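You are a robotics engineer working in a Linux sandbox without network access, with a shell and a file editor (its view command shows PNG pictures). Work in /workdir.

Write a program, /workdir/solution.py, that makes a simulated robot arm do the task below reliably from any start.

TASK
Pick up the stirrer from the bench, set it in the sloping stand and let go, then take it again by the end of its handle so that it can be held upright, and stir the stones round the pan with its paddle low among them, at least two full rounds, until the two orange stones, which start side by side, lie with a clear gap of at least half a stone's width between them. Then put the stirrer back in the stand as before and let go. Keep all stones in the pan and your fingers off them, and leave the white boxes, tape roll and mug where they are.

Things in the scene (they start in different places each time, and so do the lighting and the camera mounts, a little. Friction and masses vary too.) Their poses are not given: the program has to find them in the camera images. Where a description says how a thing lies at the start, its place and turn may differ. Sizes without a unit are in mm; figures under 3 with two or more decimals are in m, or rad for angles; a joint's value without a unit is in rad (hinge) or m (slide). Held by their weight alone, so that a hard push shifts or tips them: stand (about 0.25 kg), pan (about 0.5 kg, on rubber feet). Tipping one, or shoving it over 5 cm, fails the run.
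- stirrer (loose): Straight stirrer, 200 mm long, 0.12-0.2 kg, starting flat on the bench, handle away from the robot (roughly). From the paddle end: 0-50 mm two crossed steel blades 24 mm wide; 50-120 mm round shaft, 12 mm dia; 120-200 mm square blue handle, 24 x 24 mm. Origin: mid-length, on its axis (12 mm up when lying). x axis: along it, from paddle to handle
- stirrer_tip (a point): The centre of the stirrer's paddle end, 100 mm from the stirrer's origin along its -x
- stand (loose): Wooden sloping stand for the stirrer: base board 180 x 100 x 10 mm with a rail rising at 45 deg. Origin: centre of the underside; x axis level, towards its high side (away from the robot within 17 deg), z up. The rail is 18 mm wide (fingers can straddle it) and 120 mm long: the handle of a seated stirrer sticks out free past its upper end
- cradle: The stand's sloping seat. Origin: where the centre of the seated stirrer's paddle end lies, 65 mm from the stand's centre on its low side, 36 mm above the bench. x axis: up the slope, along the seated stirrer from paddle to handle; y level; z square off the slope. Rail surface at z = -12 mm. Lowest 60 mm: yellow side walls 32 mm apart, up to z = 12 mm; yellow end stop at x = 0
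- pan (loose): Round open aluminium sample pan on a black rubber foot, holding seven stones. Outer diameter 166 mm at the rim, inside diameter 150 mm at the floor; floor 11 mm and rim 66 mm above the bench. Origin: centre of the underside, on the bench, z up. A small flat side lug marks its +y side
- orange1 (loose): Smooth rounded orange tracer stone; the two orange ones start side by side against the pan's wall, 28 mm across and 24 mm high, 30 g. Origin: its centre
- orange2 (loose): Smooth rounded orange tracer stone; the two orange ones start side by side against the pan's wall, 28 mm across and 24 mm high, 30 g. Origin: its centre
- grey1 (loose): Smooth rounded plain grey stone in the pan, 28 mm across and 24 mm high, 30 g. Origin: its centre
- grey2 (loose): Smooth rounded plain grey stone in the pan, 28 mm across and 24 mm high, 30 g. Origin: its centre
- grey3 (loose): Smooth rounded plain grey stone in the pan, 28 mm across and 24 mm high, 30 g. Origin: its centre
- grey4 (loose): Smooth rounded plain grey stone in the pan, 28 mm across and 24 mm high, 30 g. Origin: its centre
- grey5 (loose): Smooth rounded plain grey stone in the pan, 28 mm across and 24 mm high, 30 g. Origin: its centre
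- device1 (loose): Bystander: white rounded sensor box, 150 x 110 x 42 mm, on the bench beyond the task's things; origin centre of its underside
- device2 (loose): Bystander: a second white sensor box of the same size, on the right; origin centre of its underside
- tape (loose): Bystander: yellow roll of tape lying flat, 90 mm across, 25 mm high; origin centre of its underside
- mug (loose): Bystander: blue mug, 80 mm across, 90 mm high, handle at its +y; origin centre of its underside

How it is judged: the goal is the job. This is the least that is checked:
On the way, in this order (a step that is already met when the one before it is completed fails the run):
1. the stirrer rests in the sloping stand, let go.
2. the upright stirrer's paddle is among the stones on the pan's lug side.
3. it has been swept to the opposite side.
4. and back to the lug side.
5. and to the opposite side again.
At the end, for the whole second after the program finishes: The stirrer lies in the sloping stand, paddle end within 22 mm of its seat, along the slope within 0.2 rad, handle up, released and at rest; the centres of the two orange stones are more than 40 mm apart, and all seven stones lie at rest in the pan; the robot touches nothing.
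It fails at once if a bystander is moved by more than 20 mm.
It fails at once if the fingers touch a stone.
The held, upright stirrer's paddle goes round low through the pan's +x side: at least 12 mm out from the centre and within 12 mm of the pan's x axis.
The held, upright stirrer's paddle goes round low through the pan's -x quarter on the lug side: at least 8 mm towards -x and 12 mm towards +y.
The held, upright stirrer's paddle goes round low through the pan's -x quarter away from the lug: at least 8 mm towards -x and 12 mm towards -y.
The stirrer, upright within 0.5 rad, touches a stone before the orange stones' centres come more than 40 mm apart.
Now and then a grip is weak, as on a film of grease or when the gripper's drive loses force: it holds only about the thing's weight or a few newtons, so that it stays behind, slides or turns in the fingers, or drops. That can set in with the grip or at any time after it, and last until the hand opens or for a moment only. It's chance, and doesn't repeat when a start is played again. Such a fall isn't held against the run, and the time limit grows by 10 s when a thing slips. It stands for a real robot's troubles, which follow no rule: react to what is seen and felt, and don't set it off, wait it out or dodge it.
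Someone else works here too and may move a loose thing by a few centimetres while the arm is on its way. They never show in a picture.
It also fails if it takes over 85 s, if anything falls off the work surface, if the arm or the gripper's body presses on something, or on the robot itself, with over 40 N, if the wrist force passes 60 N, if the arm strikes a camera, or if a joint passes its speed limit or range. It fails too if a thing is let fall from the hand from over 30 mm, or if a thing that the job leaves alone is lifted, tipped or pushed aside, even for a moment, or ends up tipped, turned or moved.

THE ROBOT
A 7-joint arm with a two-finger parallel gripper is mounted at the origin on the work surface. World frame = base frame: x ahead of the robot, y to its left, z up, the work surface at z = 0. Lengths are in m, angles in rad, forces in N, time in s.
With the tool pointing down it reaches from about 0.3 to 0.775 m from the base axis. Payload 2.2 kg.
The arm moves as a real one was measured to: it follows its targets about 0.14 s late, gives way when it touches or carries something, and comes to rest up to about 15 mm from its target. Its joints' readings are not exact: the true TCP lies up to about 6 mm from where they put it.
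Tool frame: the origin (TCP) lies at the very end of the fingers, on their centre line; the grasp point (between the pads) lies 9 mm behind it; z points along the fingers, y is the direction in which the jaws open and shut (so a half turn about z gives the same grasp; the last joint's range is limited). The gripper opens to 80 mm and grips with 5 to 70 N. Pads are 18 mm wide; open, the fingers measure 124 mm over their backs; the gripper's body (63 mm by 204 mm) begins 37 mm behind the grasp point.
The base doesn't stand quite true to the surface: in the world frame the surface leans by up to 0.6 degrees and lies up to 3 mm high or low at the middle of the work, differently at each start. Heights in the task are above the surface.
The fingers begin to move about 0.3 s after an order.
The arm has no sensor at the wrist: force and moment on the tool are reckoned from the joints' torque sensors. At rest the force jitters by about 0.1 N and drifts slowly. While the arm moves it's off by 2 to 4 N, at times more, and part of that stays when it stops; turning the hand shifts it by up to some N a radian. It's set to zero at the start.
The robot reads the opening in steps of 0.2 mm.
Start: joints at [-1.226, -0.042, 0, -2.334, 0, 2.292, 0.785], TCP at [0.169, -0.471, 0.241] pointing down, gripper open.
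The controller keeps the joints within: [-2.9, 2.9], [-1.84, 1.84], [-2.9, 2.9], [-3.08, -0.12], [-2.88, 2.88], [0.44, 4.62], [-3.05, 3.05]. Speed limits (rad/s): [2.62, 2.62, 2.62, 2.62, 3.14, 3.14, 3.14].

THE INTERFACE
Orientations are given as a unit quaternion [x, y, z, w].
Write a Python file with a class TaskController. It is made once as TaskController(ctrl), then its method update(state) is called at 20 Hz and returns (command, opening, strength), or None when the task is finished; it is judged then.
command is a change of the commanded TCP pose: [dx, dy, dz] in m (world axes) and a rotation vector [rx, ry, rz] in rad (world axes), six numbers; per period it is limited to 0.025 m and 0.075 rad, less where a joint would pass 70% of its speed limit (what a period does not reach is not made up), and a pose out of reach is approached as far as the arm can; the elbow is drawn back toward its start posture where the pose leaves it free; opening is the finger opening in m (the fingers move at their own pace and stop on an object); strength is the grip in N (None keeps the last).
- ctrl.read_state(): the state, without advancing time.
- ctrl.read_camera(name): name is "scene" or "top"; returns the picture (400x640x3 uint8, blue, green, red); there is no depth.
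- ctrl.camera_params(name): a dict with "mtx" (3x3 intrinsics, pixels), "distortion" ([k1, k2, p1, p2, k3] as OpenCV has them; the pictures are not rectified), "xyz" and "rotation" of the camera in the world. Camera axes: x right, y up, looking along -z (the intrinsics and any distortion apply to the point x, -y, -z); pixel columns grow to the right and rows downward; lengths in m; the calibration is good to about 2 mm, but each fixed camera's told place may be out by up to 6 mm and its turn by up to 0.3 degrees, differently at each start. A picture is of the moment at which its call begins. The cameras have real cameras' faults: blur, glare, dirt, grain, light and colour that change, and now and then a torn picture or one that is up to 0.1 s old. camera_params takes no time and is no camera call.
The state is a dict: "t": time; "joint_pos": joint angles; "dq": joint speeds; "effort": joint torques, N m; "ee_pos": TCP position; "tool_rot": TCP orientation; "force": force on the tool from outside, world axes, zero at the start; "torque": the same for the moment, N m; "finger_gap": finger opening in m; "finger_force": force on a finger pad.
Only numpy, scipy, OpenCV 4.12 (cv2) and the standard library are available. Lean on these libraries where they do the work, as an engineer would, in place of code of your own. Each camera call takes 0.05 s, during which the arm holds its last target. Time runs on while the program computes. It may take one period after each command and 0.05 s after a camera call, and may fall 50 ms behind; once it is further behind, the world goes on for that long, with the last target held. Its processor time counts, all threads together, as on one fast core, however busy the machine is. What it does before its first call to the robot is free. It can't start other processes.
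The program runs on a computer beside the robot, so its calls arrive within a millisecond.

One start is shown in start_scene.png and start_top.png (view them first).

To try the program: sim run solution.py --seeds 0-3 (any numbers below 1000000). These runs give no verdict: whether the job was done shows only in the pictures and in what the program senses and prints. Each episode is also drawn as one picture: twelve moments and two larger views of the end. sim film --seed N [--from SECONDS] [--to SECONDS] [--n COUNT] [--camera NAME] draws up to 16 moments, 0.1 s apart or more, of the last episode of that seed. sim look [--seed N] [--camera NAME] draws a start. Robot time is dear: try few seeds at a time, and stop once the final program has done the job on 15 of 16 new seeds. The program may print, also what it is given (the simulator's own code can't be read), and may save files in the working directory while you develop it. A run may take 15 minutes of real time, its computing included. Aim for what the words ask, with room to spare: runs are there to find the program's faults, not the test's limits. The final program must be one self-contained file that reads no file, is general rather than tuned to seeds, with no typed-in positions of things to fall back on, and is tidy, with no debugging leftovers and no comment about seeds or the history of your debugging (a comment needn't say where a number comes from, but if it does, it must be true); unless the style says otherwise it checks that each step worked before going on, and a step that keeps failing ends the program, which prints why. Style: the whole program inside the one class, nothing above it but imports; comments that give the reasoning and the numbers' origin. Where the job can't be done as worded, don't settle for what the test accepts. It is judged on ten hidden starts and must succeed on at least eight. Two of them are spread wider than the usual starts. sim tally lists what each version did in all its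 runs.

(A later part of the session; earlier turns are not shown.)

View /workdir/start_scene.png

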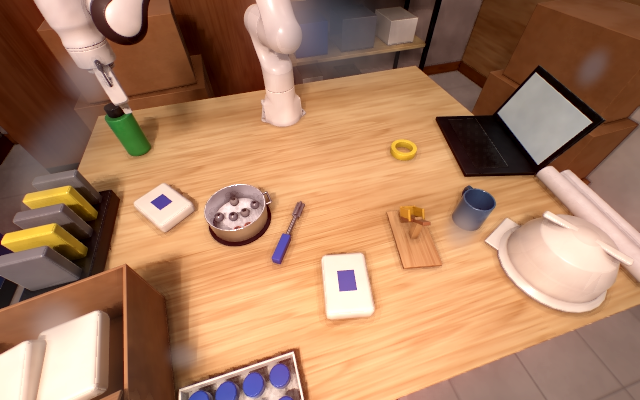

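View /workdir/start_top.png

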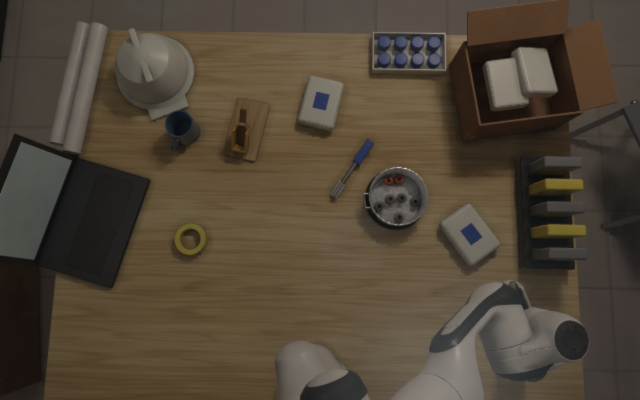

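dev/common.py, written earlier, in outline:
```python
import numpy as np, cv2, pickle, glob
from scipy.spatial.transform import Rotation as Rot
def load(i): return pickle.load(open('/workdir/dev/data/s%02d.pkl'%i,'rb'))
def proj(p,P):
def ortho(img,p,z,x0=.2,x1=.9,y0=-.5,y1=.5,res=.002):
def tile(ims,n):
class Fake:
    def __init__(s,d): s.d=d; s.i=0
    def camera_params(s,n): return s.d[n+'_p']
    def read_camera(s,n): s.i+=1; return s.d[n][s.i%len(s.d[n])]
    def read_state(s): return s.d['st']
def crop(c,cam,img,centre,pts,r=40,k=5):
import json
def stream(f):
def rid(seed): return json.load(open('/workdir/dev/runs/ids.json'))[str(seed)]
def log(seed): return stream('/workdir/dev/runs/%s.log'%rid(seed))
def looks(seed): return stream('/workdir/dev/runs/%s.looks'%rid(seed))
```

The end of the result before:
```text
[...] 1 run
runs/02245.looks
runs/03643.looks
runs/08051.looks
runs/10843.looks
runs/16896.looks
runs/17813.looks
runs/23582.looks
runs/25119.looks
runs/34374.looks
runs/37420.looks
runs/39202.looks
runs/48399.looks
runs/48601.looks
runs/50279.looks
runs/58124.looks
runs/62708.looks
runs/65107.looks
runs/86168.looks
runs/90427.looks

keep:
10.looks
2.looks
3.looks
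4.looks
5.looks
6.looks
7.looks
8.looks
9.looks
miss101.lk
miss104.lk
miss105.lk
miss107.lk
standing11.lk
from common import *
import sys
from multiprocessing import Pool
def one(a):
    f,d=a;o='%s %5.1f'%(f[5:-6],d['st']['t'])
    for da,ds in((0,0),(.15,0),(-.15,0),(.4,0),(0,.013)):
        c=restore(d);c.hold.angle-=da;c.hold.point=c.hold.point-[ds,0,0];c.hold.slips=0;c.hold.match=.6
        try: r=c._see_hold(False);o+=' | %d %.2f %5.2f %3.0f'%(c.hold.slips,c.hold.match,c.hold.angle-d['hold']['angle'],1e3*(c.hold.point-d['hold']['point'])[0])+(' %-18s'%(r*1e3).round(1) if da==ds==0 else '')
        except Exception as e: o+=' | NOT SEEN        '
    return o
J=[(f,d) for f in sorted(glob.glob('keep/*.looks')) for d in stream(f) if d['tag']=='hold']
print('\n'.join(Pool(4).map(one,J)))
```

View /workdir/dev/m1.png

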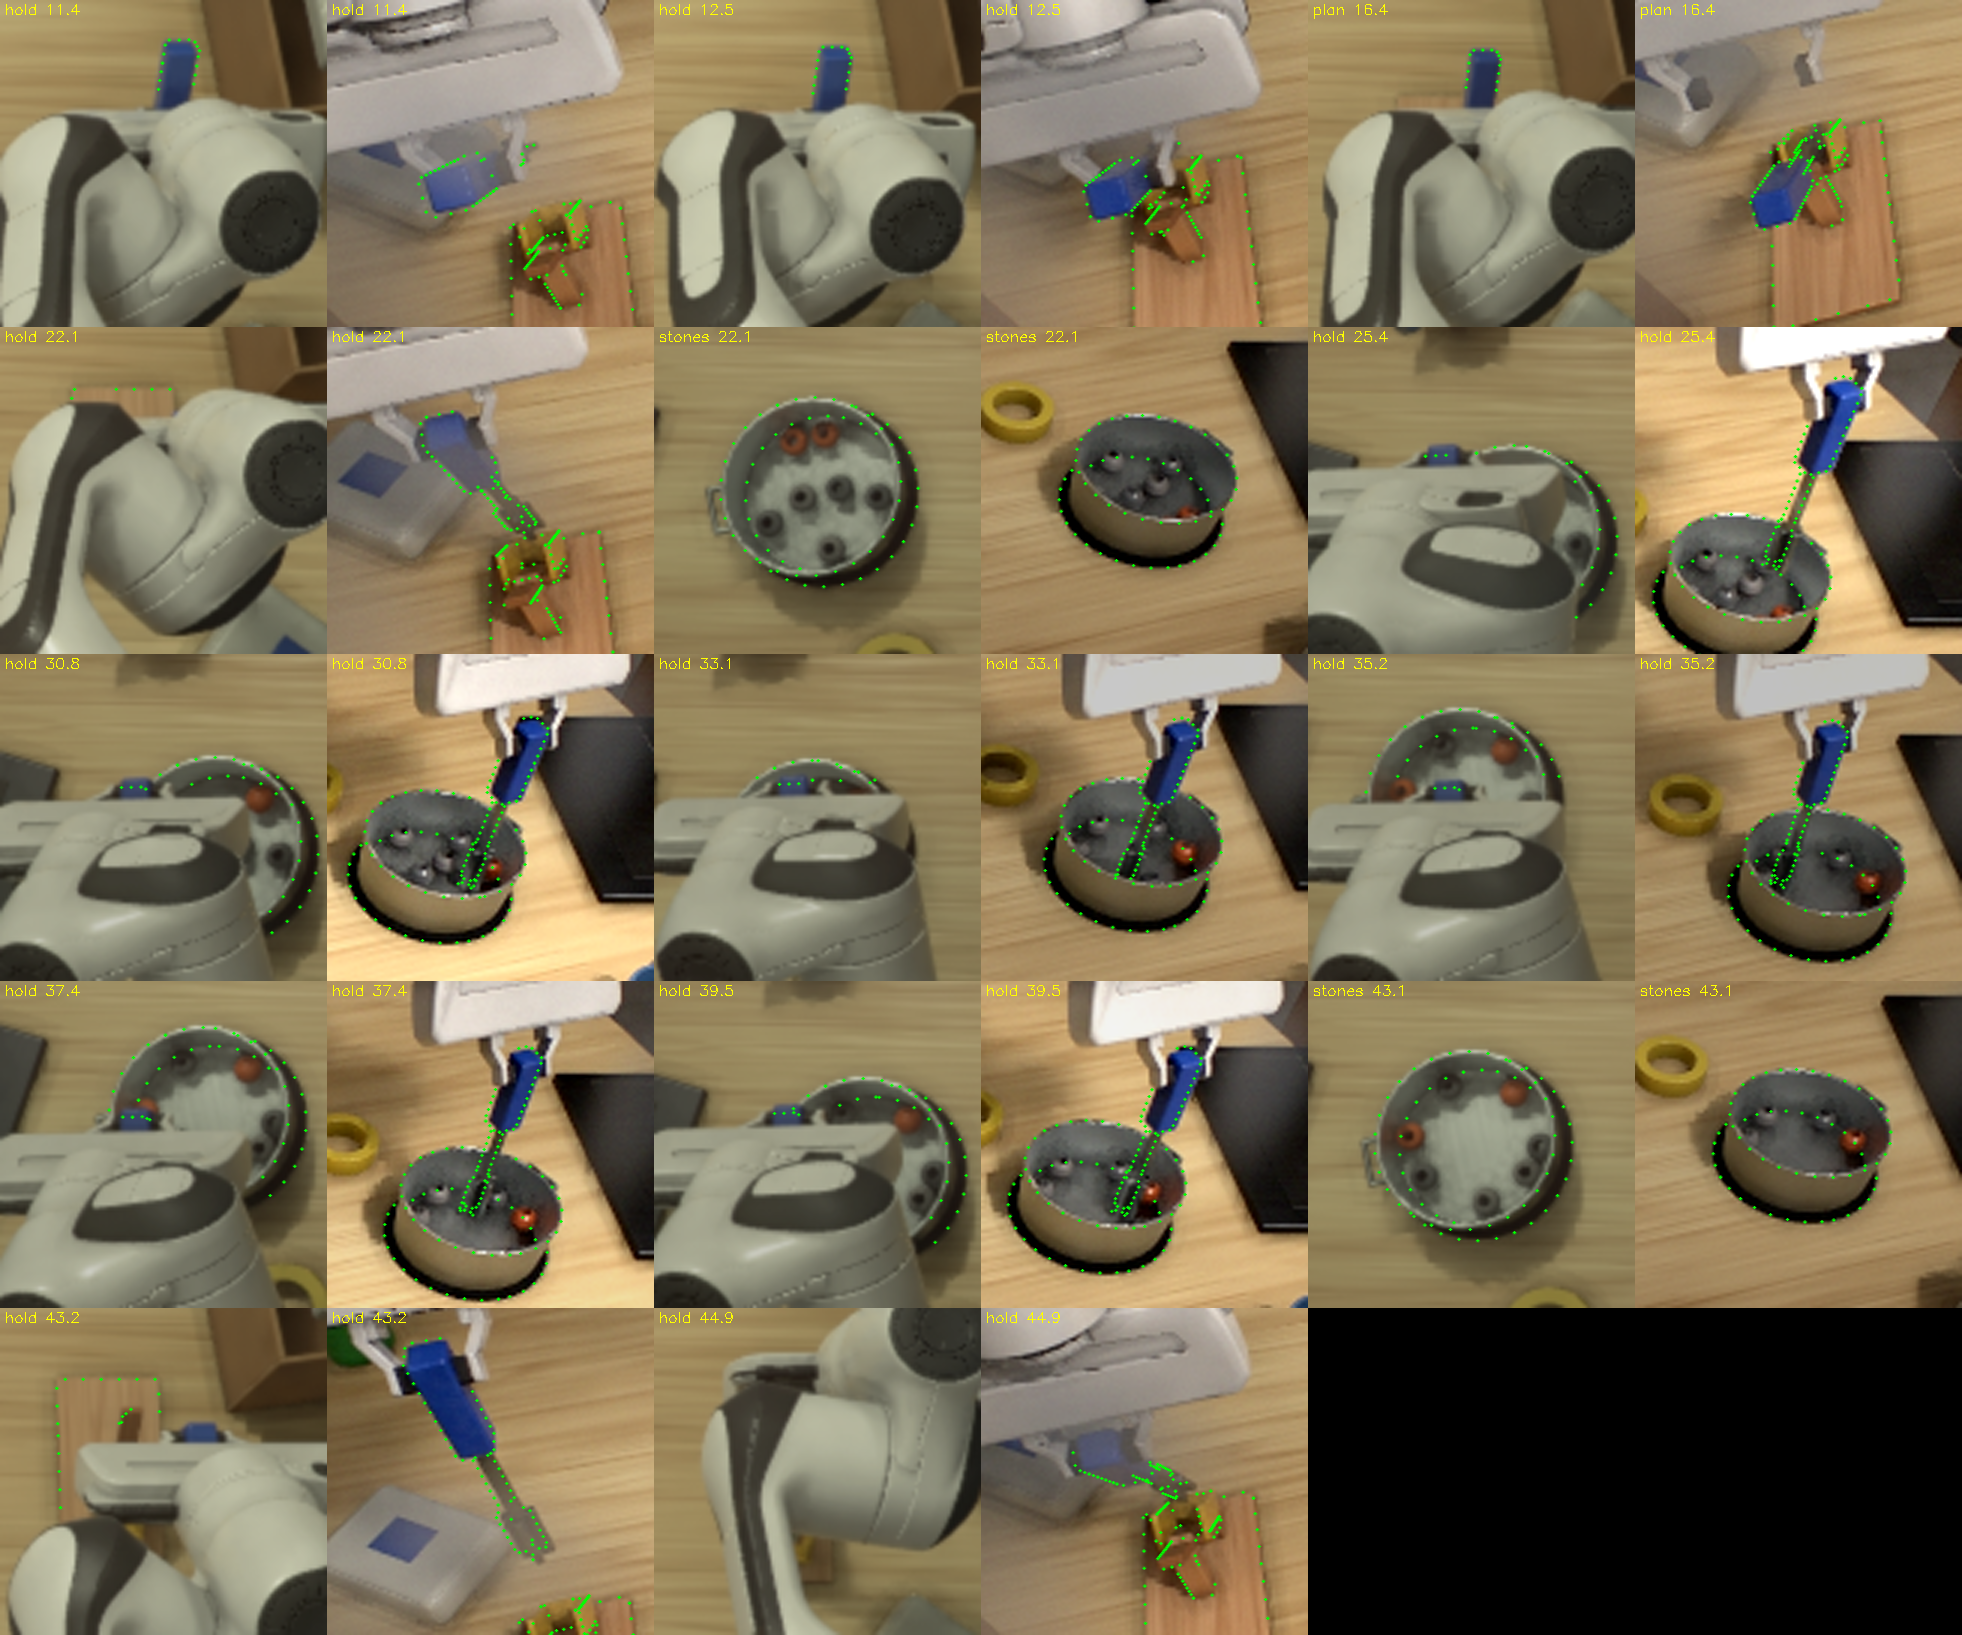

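```bash
cd /workdir/dev; export OMP_NUM_THREADS=1; mkdir -p keep2; python3 - <<'E'
from common import *
import shutil,os
for s,i in json.load(open('runs/ids.json')).items():
    if os.path.exists('runs/%s.looks'%i): shutil.copy('runs/%s.looks'%i,'keep2/%03d.lk'%int(s))
E
cat > t6.py <<'E'
from common import *
from multiprocessing import Pool
np.set_printoptions(precision=1)
def one(f):
    o=[];a0=None
    for d in stream(f):
        if d['tag']=='plan': a0=None
        if d['tag']!='hold' or not d['hold']: continue
        try: c=restore(d)
        except Exception: return f
        h=c.hold
        if a0 is None: a0=round((h.angle-.05)*10)/10+.05;p0=h.point.copy()
        point,hand=c._hand()
        if np.linalg.norm((c._stirrer_now()[0]-c._cradle()[0])[:2])>.06: continue
        def poses(r):
            ax=hand@c._turn('YZ',np.c_[-a0-r[:,3],r[:,4]])
            return point+r[:,:3]-ax@p0,ax
        s='%s %5.1f a0 %.2f'%(f[6:9],d['st']['t'],a0)
        for sp in ([0,0],[.05,0],[0,.04],[.08,.04]):
            r,m,n=c._fit_stirrer(poses,[0]*5,[.01]*3+sp,pull=1,population=300)
            e=(poses(r[None])[0][0]-c._stirrer_now()[0])@c._frame(c.stand.pose)[1]*1e3
            s+=' | %.2f %6.3f %6.3f %5.1f %5.1f %5.1f'%(m,r[3],r[4],*e)
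        o.append(s)
    return '\n'.join(o)
print('\n'.join(Pool(4).map(one,sorted(glob.glob('keep2/*.lk')))))
E
python3 t6.py; python3 -c "
from common import *
d=stream('keep2/104.lk')[0];print(d['cams'])"
```

```text
000  11.9 a0 0.25 | 0.63  0.000  0.000  -3.3  -1.0  -1.4 | 0.63 -0.007  0.000  -4.2  -1.2  -0.4 | 0.63  0.000 -0.008  -3.3   0.9  -1.4 | 0.63 -0.009 -0.009  -4.6   1.1  -0.7
000  12.8 a0 0.25 | 0.62  0.000  0.000   0.1  -1.2  -1.8 | 0.63  0.009  0.000   1.2  -0.9  -2.9 | 0.63  0.000 -0.012  -0.3   1.3  -1.7 | 0.63  0.013 -0.004   1.3  -0.4  -3.7
000  45.5 a0 1.05 | 0.69  0.000  0.000  -2.9  -0.0   7.8 | 0.69  0.006  0.000  -2.0  -0.2   7.0 | 0.69  0.000  0.001  -2.9  -0.1   8.0 | 0.69  0.008  0.001  -1.9  -0.3   6.5
001  12.1 a0 0.25 | 0.57  0.000  0.000  -0.1   0.6  -1.9 | 0.57  0.012  0.000   1.3   1.6  -2.9 | 0.57  0.000  0.002   0.2   0.2  -1.7 | 0.58  0.013 -0.008   1.7   2.1  -2.8
001  43.4 a0 1.15 | 0.65  0.000  0.000   1.4  -1.0  -1.7 | 0.65 -0.001  0.000   1.9  -1.1  -1.2 | 0.65  0.000  0.006   2.1  -2.0  -1.0 | 0.65 -0.003  0.007   2.2  -2.0  -0.9
002  11.0 a0 0.25 | 0.58  0.000  0.000  -0.7   0.3  -0.3 | 0.58  0.003  0.000  -0.3   0.1   0.1 | 0.58  0.000 -0.008  -0.8   1.5  -0.3 | 0.59  0.005 -0.009  -0.1   2.0   0.3
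002  12.4 a0 0.25 | 0.62  0.000  0.000  -0.9   0.2   1.6 | 0.63  0.008  0.000   0.3   0.1   0.5 | 0.64  0.000 -0.014  -1.5   3.2   1.5 | 0.64 -0.010 -0.016  -2.9   3.4   2.0
002  14.9 a0 0.25 | 0.66  0.000  0.000  -0.6   0.1   0.3 | 0.66 -0.002  0.000  -0.8   0.0   0.4 | 0.66  0.000  0.002  -0.5  -0.3   0.3 | 0.66  0.000  0.002  -0.4  -0.4   0.1
002  22.2 a0 1.15 | 0.66  0.000  0.000  -4.0   0.6   3.1 | 0.66  0.008  0.000  -2.6   0.6   3.7 | 0.66  0.000 -0.003  -3.4   1.1   3.7 | 0.67  0.022 -0.006  -0.4   1.6   4.0
003  11.3 a0 0.25 | 0.65  0.000  0.000  -1.1   0.1   0.3 | 0.66  0.007  0.000  -0.3  -0.1  -0.1 | 0.66  0.000  0.015  -0.7  -2.0   0.5 | 0.66  0.008  0.012  -0.0  -1.6   0.2
003  12.7 a0 0.25 | 0.63  0.000  0.000  -0.7  -1.0   2.0 | 0.64  0.012  0.000   0.4  -0.9   1.1 | 0.63  0.000  0.010  -0.5  -2.3   2.1 | 0.65  0.014  0.011   0.8  -2.5   1.5
003  34.8 a0 0.15 | 0.65  0.000  0.000  -0.7  -2.0  -1.5 | 0.65  0.004  0.000  -0.3  -2.1  -2.1 | 0.65  0.000  0.004  -0.8  -2.5  -1.6 | 0.65  0.003  0.005  -0.5  -2.7  -2.2
003  36.2 a0 0.15 | 0.56  0.000  0.000   0.9  -0.6  -0.5 | 0.57 -0.009  0.000   0.0  -0.2   0.1 | 0.56  0.000  0.005   1.0  -1.2  -0.5 | 0.57 -0.009 -0.001   0.2  -0.4   0.3
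003  37.6 a0 0.15 | 0.62  0.000  0.000   2.0  -0.0   0.1 | 0.63 -0.007  0.000   1.1  -0.1   1.2 | 0.62  0.000  0.004   2.0  -0.5   0.3 | 0.63 -0.007  0.006   0.9  -1.0   1.1
003  47.5 a0 0.95 | 0.65  0.000  0.000  -1.5   0.5   2.2 | 0.67 -0.020  0.000  -3.9   0.2   2.8 | 0.68  0.000  0.029  -1.0  -4.6   2.1 | 0.68 -0.021  0.017  -3.7  -2.5   2.8
003  69.4 a0 0.95 | 0.63  0.000  0.000   1.2   2.0  -0.9 | 0.66 -0.018  0.000  -0.4   1.3  -1.0 | 0.67  0.000  0.032   1.7  -2.8  -1.0 | 0.67 -0.018  0.014  -0.7   0.2  -1.2
003  71.7 a0 0.95 | 0.53  0.000  0.000   2.3   1.0   1.5 | 0.54  0.012  0.000   3.9   1.5  -0.2 | 0.56  0.000  0.022   2.6  -1.2  -0.3 | 0.57  0.013  0.020   3.5  -1.5  -0.4
004  11.1 a0 0.25 | 0.55  0.000  0.000  -0.4   0.3  -1.8 | 0.55 -0.001  0.000  -0.2   0.5  -1.2 | 0.55  0.000 -0.006  -0.0   1.7  -1.1 | 0.55  0.000 -0.004  -0.1   1.1  -1.3
004  12.6 a0 0.25 | 0.53  0.000  0.000   2.2   0.9  -0.3 | 0.54  0.021  0.000   4.6   1.1  -3.1 | 0.53  0.000  0.003   2.4  -0.1  -0.5 | 0.54  0.022 -0.003   4.9   1.8  -3.0
004  13.4 a0 0.25 | 0.52  0.000  0.000  -0.4   0.6  -2.1 | 0.53  0.021  0.000   3.2   0.5  -4.0 | 0.52  0.000 -0.008  -0.1   1.9  -1.7 | 0.53  0.027  0.000   3.9   0.4  -4.7
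004  24.7 a0 1.05 | 0.62  0.000  0.000  -1.5   1.3   0.9 | 0.63  0.009  0.000  -1.0   0.6  -0.3 | 0.62  0.000 -0.002  -1.9   1.3   0.4 | 0.63  0.009  0.002  -0.7   0.6  -0.1
004  25.9 a0 1.05 | 0.28  0.000  0.000  11.2  -4.0 -10.0 | 0.27 -0.026  0.000 -13.7  -1.9  10.2 | 0.23  0.000 -0.015  -6.3   1.5   7.7 | 0.30  0.077  0.019  24.6 -10.2  -8.6
005  11.3 a0 0.25 | 0.65  0.000  0.000  -2.9  -0.3   1.6 | 0.67 -0.007  0.000  -3.9  -0.1   2.9 | 0.65  0.000  0.003  -3.0  -0.7   1.5 | 0.67 -0.010 -0.001  -4.2   0.0   3.4
005  12.7 a0 0.25 | 0.67  0.000  0.000  -2.2   0.2   2.6 | 0.67  0.011  0.000  -0.6   0.0   0.9 | 0.67  0.000 -0.007  -2.1   1.6   2.7 | 0.67 -0.010 -0.001  -3.4   0.1   3.6
005  22.6 a0 1.15 | 0.64  0.000  0.000  -1.7   0.9   2.8 | 0.65 -0.006  0.000  -2.3   1.1   3.1 | 0.66  0.000 -0.015  -0.9   3.4   2.2 | 0.67  0.013 -0.020   0.8   4.1   1.9
005  42.8 a0 1.15 | 0.64  0.000  0.000  -2.7  -0.2  -2.2 | 0.65 -0.025  0.000  -8.5  -0.8  -2.9 | 0.69  0.000 -0.022  -3.0   2.2  -2.5 | 0.69  0.004 -0.022  -2.7   2.3  -2.7
005  45.0 a0 1.15 | 0.69  0.000  0.000  -5.6  -2.6  -1.4 | 0.69 -0.001  0.000  -5.7  -2.5  -1.0 | 0.69  0.000  0.000  -5.8  -2.6  -1.1 | 0.68 -0.004  0.000  -6.3  -2.4  -0.5
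006  10.9 a0 0.25 | 0.59  0.000  0.000   0.1  -0.2  -2.5 | 0.59 -0.001  0.000   0.1  -0.2  -2.5 | 0.59  0.000 -0.007   0.7   0.5  -1.9 | 0.59  0.001 -0.005   0.9   0.3  -1.9
006  12.5 a0 0.25 | 0.59  0.000  0.000  -0.4  -0.3  -0.4 | 0.59 -0.003  0.000  -0.8  -0.2  -0.2 | 0.59  0.000 -0.004  -0.2   0.6   0.2 | 0.59 -0.003 -0.003  -0.8   0.4   0.0
006  22.4 a0 1.15 | 0.58  0.000  0.000  -2.6   0.8   3.2 | 0.59  0.013  0.000  -0.5   0.9   3.1 | 0.60  0.000 -0.016  -4.3   2.5   1.9 | 0.62  0.028 -0.025   1.0   4.3   2.2
006  42.1 a0 1.15 | 0.60  0.000  0.000   1.1   0.2   1.1 | 0.60  0.000  0.000   0.6  -0.0   0.8 | 0.64  0.000 -0.024   2.2   3.6   1.4 | 0.65  0.019 -0.028   3.4   3.8   0.9
006  44.4 a0 1.15 | 0.67  0.000  0.000   0.3  -0.7   0.7 | 0.67 -0.003  0.000  -0.0  -0.7   1.3 | 0.67  0.000 -0.001   0.2  -0.6   0.6 | 0.67 -0.006 -0.001  -0.6  -0.5   1.3
007  11.0 a0 0.25 | 0.57  0.000  0.000 -11.5   0.7  12.3 | 0.60  0.028  0.000  -8.6   0.3   8.7 | 0.58  0.000 -0.003 -11.9   1.1  12.1 | 0.68  0.080  0.008  -1.8  -1.1   1.3
007  12.5 a0 0.25 | 0.50  0.000  0.000 -23.1   0.4  27.3 | 0.54  0.032  0.000 -19.3   0.6  22.0 | 0.51  0.000 -0.006 -23.2   1.5  27.2 | 0.62  0.078  0.013 -14.2  -2.6  14.5
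007  15.4 a0 0.25 | 0.50  0.000  0.000 -32.9   0.9   3.2 | 0.50  0.016  0.000 -30.0   1.1   2.0 | 0.50  0.000 -0.007 -32.8   2.2   2.6 | 0.64  0.079 -0.040 -18.3   8.2   0.9
007  16.6 a0 0.25 | 0.50  0.000  0.000 -32.1   0.3   1.6 | 0.51  0.026  0.000 -27.2   0.5   0.6 | 0.50  0.000 -0.002 -32.0   0.4   1.8 | 0.65  0.079 -0.039 -17.8   7.6  -0.3
007  29.0 a0 1.05 | 0.71  0.000  0.000  -2.5  -3.0   0.1 | 0.71 -0.000  0.000  -2.1  -3.3   0.4 | 0.72  0.000  0.013  -2.8  -4.6   0.2 | 0.72 -0.002  0.011  -2.8  -4.5   0.3
007  50.1 a0 1.05 | 0.73  0.000  0.000   1.0  -3.6  -1.5 | 0.73 -0.010  0.000   0.5  -4.0  -1.3 | 0.75  0.000  0.028   2.7  -8.2  -0.6 | 0.74 -0.004  0.013   0.2  -5.0  -1.7
007  51.9 a0 1.05 | 0.69  0.000  0.000   1.5   0.1  -2.4 | 0.69  0.002  0.000   1.4   0.3  -2.6 | 0.69  0.000  0.001   1.7   0.0  -2.1 | 0.69  0.002  0.002   1.7  -0.1  -2.3
008  36.3 a0 0.25 | 0.42  0.000  0.000  -8.5  -2.9   4.7 | 0.43  0.027  0.000  -5.7  -2.4   0.9 | 0.43  0.000  0.003  -9.3  -3.3   4.2 | 0.43  0.028 -0.003  -5.8  -2.0   0.6
008  37.5 a0 0.25 | 0.52  0.000  0.000  -5.0  -0.4   2.3 | 0.53  0.019  0.000  -2.6  -0.2  -0.0 | 0.52  0.000  0.001  -5.1  -0.7   2.3 | 0.52  0.018 -0.020  -2.2   3.8   0.7
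008  48.4 a0 1.15 | 0.61  0.000  0.000  -2.3  -0.1  -1.3 | 0.61  0.005  0.000  -1.3  -0.2  -1.1 | 0.61  0.000 -0.012  -1.5   1.7  -1.0 | 0.61  0.006 -0.012  -1.2   1.7  -1.4
008  68.4 a0 1.15 | 0.67  0.000  0.000  -0.3   0.7   2.5 | 0.68  0.018  0.000   0.6   0.6   1.8 | 0.68  0.000 -0.012  -0.4   2.5   2.4 | 0.69  0.019 -0.013   1.3   2.7   2.1
008  70.0 a0 1.15 | 0.64  0.000  0.000  -1.6  -0.1  -0.2 | 0.64  0.005  0.000  -2.3  -0.5  -1.4 | 0.65  0.000 -0.013  -2.8   1.7  -0.9 | 0.65  0.005 -0.011  -1.8   1.5  -0.9
009  11.3 a0 0.25 | 0.64  0.000  0.000  -0.7  -0.1   1.5 | 0.64  0.001  0.000  -0.8  -0.0   1.3 | 0.64  0.000  0.006  -0.8  -1.0   1.6 | 0.63 -0.009  0.003  -1.2   0.1   0.6
009  12.8 a0 0.25 | 0.65  0.000  0.000   0.6  -0.7   1.0 | 0.65  0.001  0.000   0.7  -0.7   0.9 | 0.65  0.000  0.001   0.7  -0.9   1.0 | 0.65  0.002 -0.001   0.7  -0.7   0.9
009  23.4 a0 1.15 | 0.62  0.000  0.000   2.9  -2.8  -0.1 | 0.62  0.012  0.000   4.1  -1.5  -1.0 | 0.64  0.000  0.020   2.4  -4.7  -0.5 | 0.63 -0.002  0.018   2.6  -5.0  -0.0
009  47.4 a0 1.15 | 0.67  0.000  0.000  -5.7  -2.5  -0.6 | 0.67  0.003  0.000  -5.2  -2.5  -0.6 | 0.67  0.000  0.005  -5.6  -3.3  -0.4 | 0.68  0.008  0.008  -4.6  -3.4  -0.7
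009  49.1 a0 1.15 | 0.60  0.000  0.000  -2.7   2.1  -0.7 | 0.60 -0.001  0.000  -2.6   1.8  -0.3 | 0.59  0.000  0.001  -2.0   1.0  -0.3 | 0.60  0.020  0.017   1.3  -2.9  -0.8
009  50.1 a0 1.15 | 0.60  0.000  0.000  -3.5   2.5  -1.6 | 0.60  0.011  0.000  -1.8   2.0  -2.0 | 0.61  0.000  0.008  -3.5   1.5  -1.8 | 0.62  0.020  0.024  -0.1  -1.8  -2.3
010  11.2 a0 0.25 | 0.63  0.000  0.000   0.7   0.3  -2.4 | 0.63 -0.006  0.000   0.0   0.2  -1.5 | 0.63  0.000  0.012   0.7  -1.7  -2.4 | 0.64 -0.005  0.010   0.1  -1.4  -1.7
010  12.7 a0 0.25 | 0.65  0.000  0.000   1.0  -0.6  -0.4 | 0.65 -0.008  0.000   0.4  -0.5   0.3 | 0.66  0.000  0.013   1.2  -2.8  -0.2 | 0.66 -0.004  0.014   0.8  -2.9  -0.1
010  23.3 a0 1.15 | 0.61  0.000  0.000  -1.5  -1.1   2.8 | 0.61 -0.003  0.000  -1.5  -1.5   3.3 | 0.62  0.000  0.013  -1.6  -2.7   2.4 | 0.62  0.011  0.017   0.1  -3.5   2.3
010  47.9 a0 1.15 | 0.50  0.000  0.000  14.3  -7.6  -2.4 | 0.56 -0.048  0.000   5.2  -6.7  -3.7 | 0.55  0.000  0.035  14.3 -12.9  -3.5 | 0.62 -0.079  0.018   1.1  -9.2  -3.8
010  49.9 a0 1.15 | 0.50  0.000  0.000   2.7   2.9 -10.5 | 0.60 -0.046  0.000  -4.3   4.2  -8.2 | 0.57  0.000  0.030   2.8  -0.9 -10.4 | 0.58 -0.039  0.023  -0.8  -0.9  -8.4
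010  51.3 a0 1.15 | 0.53  0.000  0.000  -2.6   6.0 -12.3 | 0.60 -0.044  0.000  -6.9   4.7  -9.8 | 0.58  0.000  0.026  -2.4   2.1 -12.1 | 0.62 -0.041  0.012  -7.4   4.3 -10.0
011  10.9 a0 0.25 | 0.58  0.000  0.000  -7.3  -1.7   1.8 | 0.60  0.015  0.000  -5.2  -1.6  -0.5 | 0.59  0.000 -0.017  -7.7   1.2   1.3 | 0.60  0.016 -0.013  -4.9   0.5  -0.3
011  12.1 a0 0.25 | 0.59  0.000  0.000  -4.6  -1.3  -0.7 | 0.61  0.016  0.000  -2.6  -1.2  -2.3 | 0.61  0.000 -0.021  -5.2   2.1  -1.5 | 0.63  0.012 -0.018  -3.1   2.3  -1.6
011  12.9 a0 0.25 | 0.59  0.000  0.000  -3.0  -1.0  -1.8 | 0.60  0.008  0.000  -2.1  -0.9  -2.3 | 0.60  0.000 -0.016  -2.6   1.7  -1.4 | 0.61  0.006 -0.016  -2.1   1.9  -1.5
011  22.8 a0 1.15 | 0.66  0.000  0.000   0.2  -0.0   1.2 | 0.66 -0.008  0.000  -1.0  -0.5   1.1 | 0.66  0.000 -0.010   0.3   1.2   1.2 | 0.66 -0.007 -0.002  -0.1   0.5   1.9
011  54.5 a0 1.15 | 0.68  0.000  0.000  -2.3   3.5  -1.6 | 0.68  0.004  0.000  -2.2   3.4  -2.0 | 0.68  0.000 -0.004  -2.3   3.7  -1.7 | 0.68  0.003 -0.004  -2.5   3.6  -2.1
011  55.6 a0 1.15 | 0.66  0.000  0.000  -1.6  -0.9  -1.3 | 0.66  0.005  0.000  -0.7  -0.6  -0.8 | 0.67  0.000  0.009  -1.7  -2.4  -1.3 | 0.66  0.005  0.002  -0.7  -0.9  -0.6
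012  11.8 a0 0.25 | 0.60  0.000  0.000  -5.1   1.3  -1.7 | 0.60  0.003  0.000  -4.9   1.4  -1.8 | 0.61  0.000 -0.010  -5.1   3.1  -1.9 | 0.61  0.005 -0.013  -4.7   3.7  -2.4
012  13.0 a0 0.25 | 0.61  0.000  0.000  -1.0   0.4  -0.8 | 0.61 -0.002  0.000  -1.0  -0.0  -0.5 | 0.62  0.000 -0.011  -0.8   2.7  -0.8 | 0.62  0.006 -0.012  -0.2   2.7  -1.6
012  22.4 a0 1.15 | 0.60  0.000  0.000  -2.6   1.7   0.9 | 0.62  0.023  0.000   1.0   2.0  -0.2 | 0.60  0.000  0.003  -2.8   1.2   0.8 | 0.64  0.055 -0.013   6.0   3.8  -0.6
012  38.0 a0 0.25 | 0.61  0.000  0.000  -2.6   0.1  -2.1 | 0.61 -0.004  0.000  -3.1   0.0  -1.7 | 0.62  0.000 -0.010  -2.5   1.8  -2.1 | 0.62  0.008 -0.012  -1.5   2.1  -3.2
012  39.1 a0 0.25 | 0.62  0.000  0.000  -0.3   0.1  -0.4 | 0.62  0.000  0.000  -0.2   0.0  -0.4 | 0.62  0.000 -0.002  -0.3   0.5  -0.3 | 0.62  0.002 -0.003   0.0   0.4  -0.5
012  48.4 a0 1.15 | 0.63  0.000  0.000  -1.9   1.5   2.3 | 0.63  0.000  0.000  -2.4   1.2   2.1 | 0.64  0.000 -0.014  -2.0   3.4   2.2 | 0.64  0.006 -0.017  -1.1   3.7   2.3
012  80.7 a0 1.15 | 0.65  0.000  0.000   1.6   1.7   1.2 | 0.65 -0.004  0.000   1.4   1.9   1.7 | 0.65  0.000 -0.004   1.3   1.8   0.9 | 0.65  0.002 -0.005   1.5   1.8   1.0
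012  82.3 a0 1.15 | 0.62  0.000  0.000   0.4  -0.0   0.0 | 0.62  0.002  0.000   1.1   0.3   0.6 | 0.62  0.000 -0.004   0.8   0.8   0.6 | 0.63  0.010 -0.006   1.1   0.6   0.1
013  11.4 a0 0.25 | 0.55  0.000  0.000  -1.1  -0.2   0.2 | 0.55  0.012  0.000   0.5  -0.5  -0.5 | 0.56  0.000 -0.011  -0.8   1.8   0.4 | 0.56  0.006 -0.013  -0.0   1.7   0.2
013  12.5 a0 0.25 | 0.57  0.000  0.000  -1.0   0.5   0.3 | 0.57  0.009  0.000   0.4   0.1   0.2 | 0.57  0.000 -0.005  -0.6   0.8   0.9 | 0.58  0.009 -0.005  -0.1   0.9  -0.0
013  21.9 a0 1.15 | 0.64  0.000  0.000  -2.6  -1.0   1.5 | 0.64  0.006  0.000  -1.7  -1.2   1.6 | 0.64  0.000  0.004  -1.7  -1.8   2.1 | 0.64  0.003  0.005  -1.9  -1.8   1.6
013  41.6 a0 1.15 | 0.65  0.000  0.000  -2.4   0.0   3.5 | 0.66  0.010  0.000  -1.2   0.0   3.8 | 0.66  0.000 -0.003  -2.1   0.3   3.8 | 0.66  0.018  0.002  -0.2  -0.3   3.9
014  11.4 a0 0.25 | 0.69  0.000  0.000  -1.0  -1.6   5.3 | 0.69  0.001  0.000  -0.9  -1.9   5.5 | 0.70  0.000  0.015  -0.7  -4.6   5.7 | 0.70 -0.001  0.015  -0.9  -4.5   5.6
014  12.8 a0 0.25 | 0.68  0.000  0.000  -1.1   0.9   0.8 | 0.69  0.006  0.000  -0.6   0.2  -0.2 | 0.69  0.000  0.013  -0.6  -1.4   0.6 | 0.69  0.007  0.012   0.1  -1.4   0.1
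014  13.7 a0 0.25 | 0.70  0.000  0.000  -1.4   0.3   0.0 | 0.70  0.010  0.000  -0.4   0.1  -0.3 | 0.70  0.000  0.018  -1.7  -3.4  -0.1 | 0.71  0.011  0.014  -0.7  -2.8  -0.6
014  23.5 a0 1.15 | 0.67  0.000  0.000   1.0   0.1   0.1 | 0.67  0.004  0.000   1.5   0.0   0.2 | 0.67  0.000  0.005   1.4  -0.6   0.5 | 0.67  0.009  0.009   2.1  -0.9   0.1
014  57.3 a0 0.25 | 0.67  0.000  0.000  -1.2   2.5  -1.7 | 0.67 -0.005  0.000  -1.7   2.8  -1.6 | 0.67  0.000  0.014  -1.0  -0.1  -1.5 | 0.67  0.005  0.014  -0.4   0.1  -2.2
014  58.4 a0 0.25 | 0.70  0.000  0.000  -1.2   0.0   0.8 | 0.70  0.009  0.000  -0.2  -0.0  -0.0 | 0.70  0.000  0.005  -1.2  -0.9   0.9 | 0.70  0.012  0.000  -0.0  -0.0  -0.2
014  69.7 a0 1.15 | 0.67  0.000  0.000  -0.0  -0.2  -0.5 | 0.67  0.003  0.000   0.6  -0.3  -0.1 | 0.67  0.000  0.004  -0.1  -0.4  -0.4 | 0.67  0.008  0.006   0.8  -0.8  -0.0
014  70.0 a0 1.15 | 0.68  0.000  0.000   0.7  -0.8  -0.2 | 0.68  0.003  0.000   0.7  -0.8  -0.4 | 0.69  0.000  0.008   0.5  -1.6  -0.0 | 0.69  0.004  0.009   0.2  -0.6  -1.0
014  70.8 a0 1.15 | 0.68  0.000  0.000  -0.0  -0.3   0.3 | 0.68  0.003  0.000  -0.0   0.1  -0.1 | 0.68  0.000  0.003  -0.2  -0.1   0.2 | 0.68  0.003  0.004  -0.1  -0.2  -0.0
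101  11.0 a0 0.25 | 0.63  0.000  0.000  -2.3   0.1   0.1 | 0.65  0.013  0.000  -1.6  -0.6  -1.1 | 0.64  0.000 -0.009  -2.5   1.3   0.1 | 0.65  0.014 -0.007  -1.3   0.8  -0.9
101  12.2 a0 0.25 | 0.64  0.000  0.000  -2.1   0.2   1.1 | 0.66  0.017  0.000  -0.2  -0.1   0.2 | 0.64  0.000 -0.002  -2.1   0.3   1.4 | 0.66  0.020 -0.004  -0.2   0.6  -0.4
101  21.5 a0 1.15 | 0.61  0.000  0.000  -2.3  -0.3   2.0 | 0.61  0.002  0.000  -2.3  -0.1   1.6 | 0.61  0.000  0.008  -2.0  -1.6   2.1 | 0.61  0.007  0.004  -1.0  -1.1   2.4
101  41.2 a0 1.15 | 0.63  0.000  0.000   0.6  -0.8   0.2 | 0.63 -0.006  0.000  -0.0  -0.7   0.5 | 0.64  0.000  0.015   0.6  -2.6  -0.0 | 0.64  0.002  0.015   1.1  -2.8   0.2
101  42.5 a0 1.15 | 0.62  0.000  0.000   2.2  -0.3  -0.4 | 0.62 -0.002  0.000   2.3  -0.3  -0.2 | 0.63  0.000  0.020   3.2  -3.8  -1.0 | 0.63  0.011  0.022   5.4  -5.0  -0.6
101  45.7 a0 1.15 | 0.60  0.000  0.000   3.5   0.5  -2.1 | 0.60  0.002  0.000   3.3   0.8  -2.5 | 0.60  0.000  0.015   3.7  -2.6  -1.4 | 0.60 -0.007  0.013   3.0  -2.3  -1.2
101  46.0 a0 1.15 | 0.59  0.000  0.000   2.9  -0.1  -2.9 | 0.60 -0.009  0.000   1.8   0.1  -2.6 | 0.60  0.000  0.016   3.9  -3.3  -2.2 | 0.60 -0.004  0.016   3.9  -3.7  -2.0
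101  47.1 a0 1.15 | 0.61  0.000  0.000   3.4  -1.5  -1.0 | 0.61  0.000  0.000   3.6  -1.6  -0.6 | 0.62  0.000  0.014   4.1  -3.8  -0.5 | 0.62  0.006  0.008   4.5  -2.4  -0.6
104  10.7 a0 0.25 | 0.65  0.000  0.000  -0.1   1.0  -0.2 | 0.67 -0.018  0.000  -2.7   2.1   2.5 | 0.66  0.000  0.011  -0.3  -1.1  -0.6 | 0.67  0.012  0.014   1.2  -1.4  -2.0
104  12.1 a0 0.25 | 0.70  0.000  0.000   0.8  -0.1  -2.0 | 0.71  0.006  0.000   1.4  -0.1  -2.5 | 0.70  0.000 -0.008   0.7   1.3  -1.9 | 0.71 -0.010 -0.011  -0.9   1.9  -0.7
104  21.2 a0 1.15 | 0.55  0.000  0.000  -1.6   2.0   3.1 | 0.55  0.002  0.000  -1.9   1.9   2.4 | 0.66  0.000 -0.036  -2.1   6.7   2.6 | 0.67  0.024 -0.037   0.5   6.8   3.1
104  40.1 a0 1.15 | 0.53  0.000  0.000  42.0   2.4   1.4 | 0.54 -0.018  0.000  38.4   2.4   1.2 | 0.70  0.000 -0.040  40.5   7.6   0.7 | 0.70 -0.005 -0.039  40.0   7.5   0.8
104  41.3 a0 1.15 | 0.56  0.000  0.000  43.0   1.3  10.3 | 0.56 -0.010  0.000  42.0   1.3  10.4 | 0.69  0.000 -0.038  42.9   6.9  10.2 | 0.69 -0.001 -0.038  42.9   6.9  10.3
104  44.3 a0 1.15 | 0.56  0.000  0.000  44.1   1.5  11.2 | 0.56 -0.001  0.000  44.1   1.6  11.3 | 0.71  0.000 -0.040  43.7   7.6  10.4 | 0.71 -0.005 -0.040  43.4   7.5  10.5
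104  44.6 a0 1.15 | 0.56  0.000  0.000  43.4   1.5  10.4 | 0.56 -0.005  0.000  43.2   1.4  10.4 | 0.71  0.000 -0.040  43.7   7.6  10.6 | 0.71 -0.006 -0.040  43.8   7.6  10.9
104  45.8 a0 1.15 | 0.57  0.000  0.000  42.5   1.5  10.2 | 0.57 -0.007  0.000  41.4   1.6   9.4 | 0.69  0.000 -0.039  41.7   6.8  10.1 | 0.69 -0.004 -0.037  41.5   6.7  10.1
104  48.3 a0 1.15 | 0.55  0.000  0.000  42.8   1.2  11.6 | 0.55 -0.000  0.000  42.4   1.1  10.8 | 0.71  0.000 -0.040  42.1   7.4  10.4 | 0.71 -0.000 -0.040  42.0   7.4  10.4
104  48.6 a0 1.15 | 0.56  0.000  0.000  43.0   1.4  10.7 | 0.56 -0.007  0.000  42.7   1.4  10.4 | 0.71  0.000 -0.040  42.9   7.3   9.9 | 0.71 -0.005 -0.040  42.5   7.3  10.0
104  49.7 a0 1.15 | 0.56  0.000  0.000  42.3   1.1  10.0 | 0.56 -0.001  0.000  41.9   0.5  10.2 | 0.69  0.000 -0.040  41.5   6.9   9.9 | 0.69 -0.008 -0.039  40.7   7.0   9.8
104  52.3 a0 1.15 | 0.55  0.000  0.000  41.5   0.5  11.2 | 0.55 -0.003  0.000  41.0   0.5  11.0 | 0.70  0.000 -0.040  41.3   5.9  10.7 | 0.70 -0.005 -0.040  40.6   5.8  10.5
104  52.6 a0 1.15 | 0.54  0.000  0.000  40.0   0.9  10.3 | 0.55 -0.003  0.000  40.1   0.8  10.4 | 0.70  0.000 -0.040  40.0   7.0   9.7 | 0.70 -0.000 -0.040  40.0   7.0   9.5
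104  53.7 a0 1.15 | 0.56  0.000  0.000  35.3   1.4   8.1 | 0.57 -0.014  0.000  33.9   1.5   7.6 | 0.69  0.000 -0.040  37.0   6.9   9.3 | 0.69  0.002 -0.040  37.2   6.9   9.1
105  11.4 a0 0.25 | 0.51  0.000  0.000  -0.6   2.4  -0.8 | 0.52 -0.012  0.000  -1.6   2.2   0.8 | 0.52  0.000  0.009  -0.6   0.8  -0.8 | 0.52 -0.012  0.007  -1.8   1.1   0.5
105  12.5 a0 0.25 | 0.63  0.000  0.000   0.3  -0.0  -0.7 | 0.63  0.006  0.000   1.2  -0.0  -1.4 | 0.63  0.000  0.000   0.3  -0.1  -0.8 | 0.63  0.008  0.000   1.3  -0.2  -2.0
105  22.1 a0 0.95 | 0.39  0.000  0.000   0.6   2.7  -0.4 | 0.40 -0.012  0.000  -1.5   2.4  -0.3 | 0.39  0.000 -0.008   0.4   3.9  -1.0 | 0.40 -0.012 -0.003  -1.7   2.7  -0.6
105  43.2 a0 0.95 | 0.58  0.000  0.000   3.9   2.4   0.4 | 0.59 -0.018  0.000  -0.5   1.6  -1.0 | 0.60  0.000 -0.014   2.9   3.6  -0.3 | 0.60 -0.021 -0.012  -0.5   3.1  -0.7
105  44.9 a0 0.95 | 0.32  0.000  0.000   4.4   2.6  -3.3 | 0.35  0.013  0.000   5.5   2.5  -4.1 | 0.34  0.000  0.009   4.6   1.1  -3.0 | 0.35  0.015  0.007   5.4   1.0  -4.4
107  11.5 a0 0.25 | 0.62  0.000  0.000  -3.0  -3.5  -4.9 | 0.62  0.004  0.000  -2.7  -3.3  -5.1 | 0.62  0.000  0.004  -3.0  -3.8  -4.9 | 0.62  0.003  0.001  -2.8  -3.5  -4.9
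107  12.7 a0 0.25 | 0.63  0.000  0.000   0.0  -0.1  -1.4 | 0.64  0.011  0.000   1.9  -0.2  -3.7 | 0.63  0.000 -0.009   0.1   1.8  -1.0 | 0.63 -0.007 -0.001  -0.7   0.2  -0.3
107  13.5 a0 0.25 | 0.65  0.000  0.000   0.2   0.1  -0.3 | 0.65  0.007  0.000   1.0   0.1  -1.1 | 0.65  0.000 -0.008   0.2   1.5  -0.3 | 0.65  0.013 -0.006   1.7   1.3  -1.7
107  23.3 a0 1.15 | 0.60  0.000  0.000  -1.2   2.8   1.2 | 0.60  0.016  0.000   1.2   3.1   0.8 | 0.60  0.000 -0.005  -2.1   3.2   0.1 | 0.63  0.030 -0.012   2.1   4.3  -0.1
107  43.3 a0 1.15 | 0.60  0.000  0.000  -3.3   2.9   1.4 | 0.60 -0.019  0.000  -8.2   2.5   0.4 | 0.64  0.000 -0.018  -4.6   4.5   0.2 | 0.65  0.028 -0.027  -0.9   5.6  -0.3
107  44.8 a0 1.15 | 0.58  0.000  0.000  -3.1  -0.1   1.7 | 0.59  0.021  0.000  -0.3   0.1   0.7 | 0.59  0.000 -0.010  -3.8   0.9   1.0 | 0.62  0.039 -0.015   2.2   1.9   0.0
[(array([ 0.309, -0.022,  1.456]), array([[ 0.004, -0.989,  0.146],
       [-1.   , -0.004, -0.001],
       [ 0.001, -0.146, -0.989]])), (array([ 1.016, -0.136,  0.643]), array([[ 0.257,  0.745, -0.615],
       [ 0.966, -0.201,  0.161],
       [-0.004, -0.636, -0.772]]))]
```

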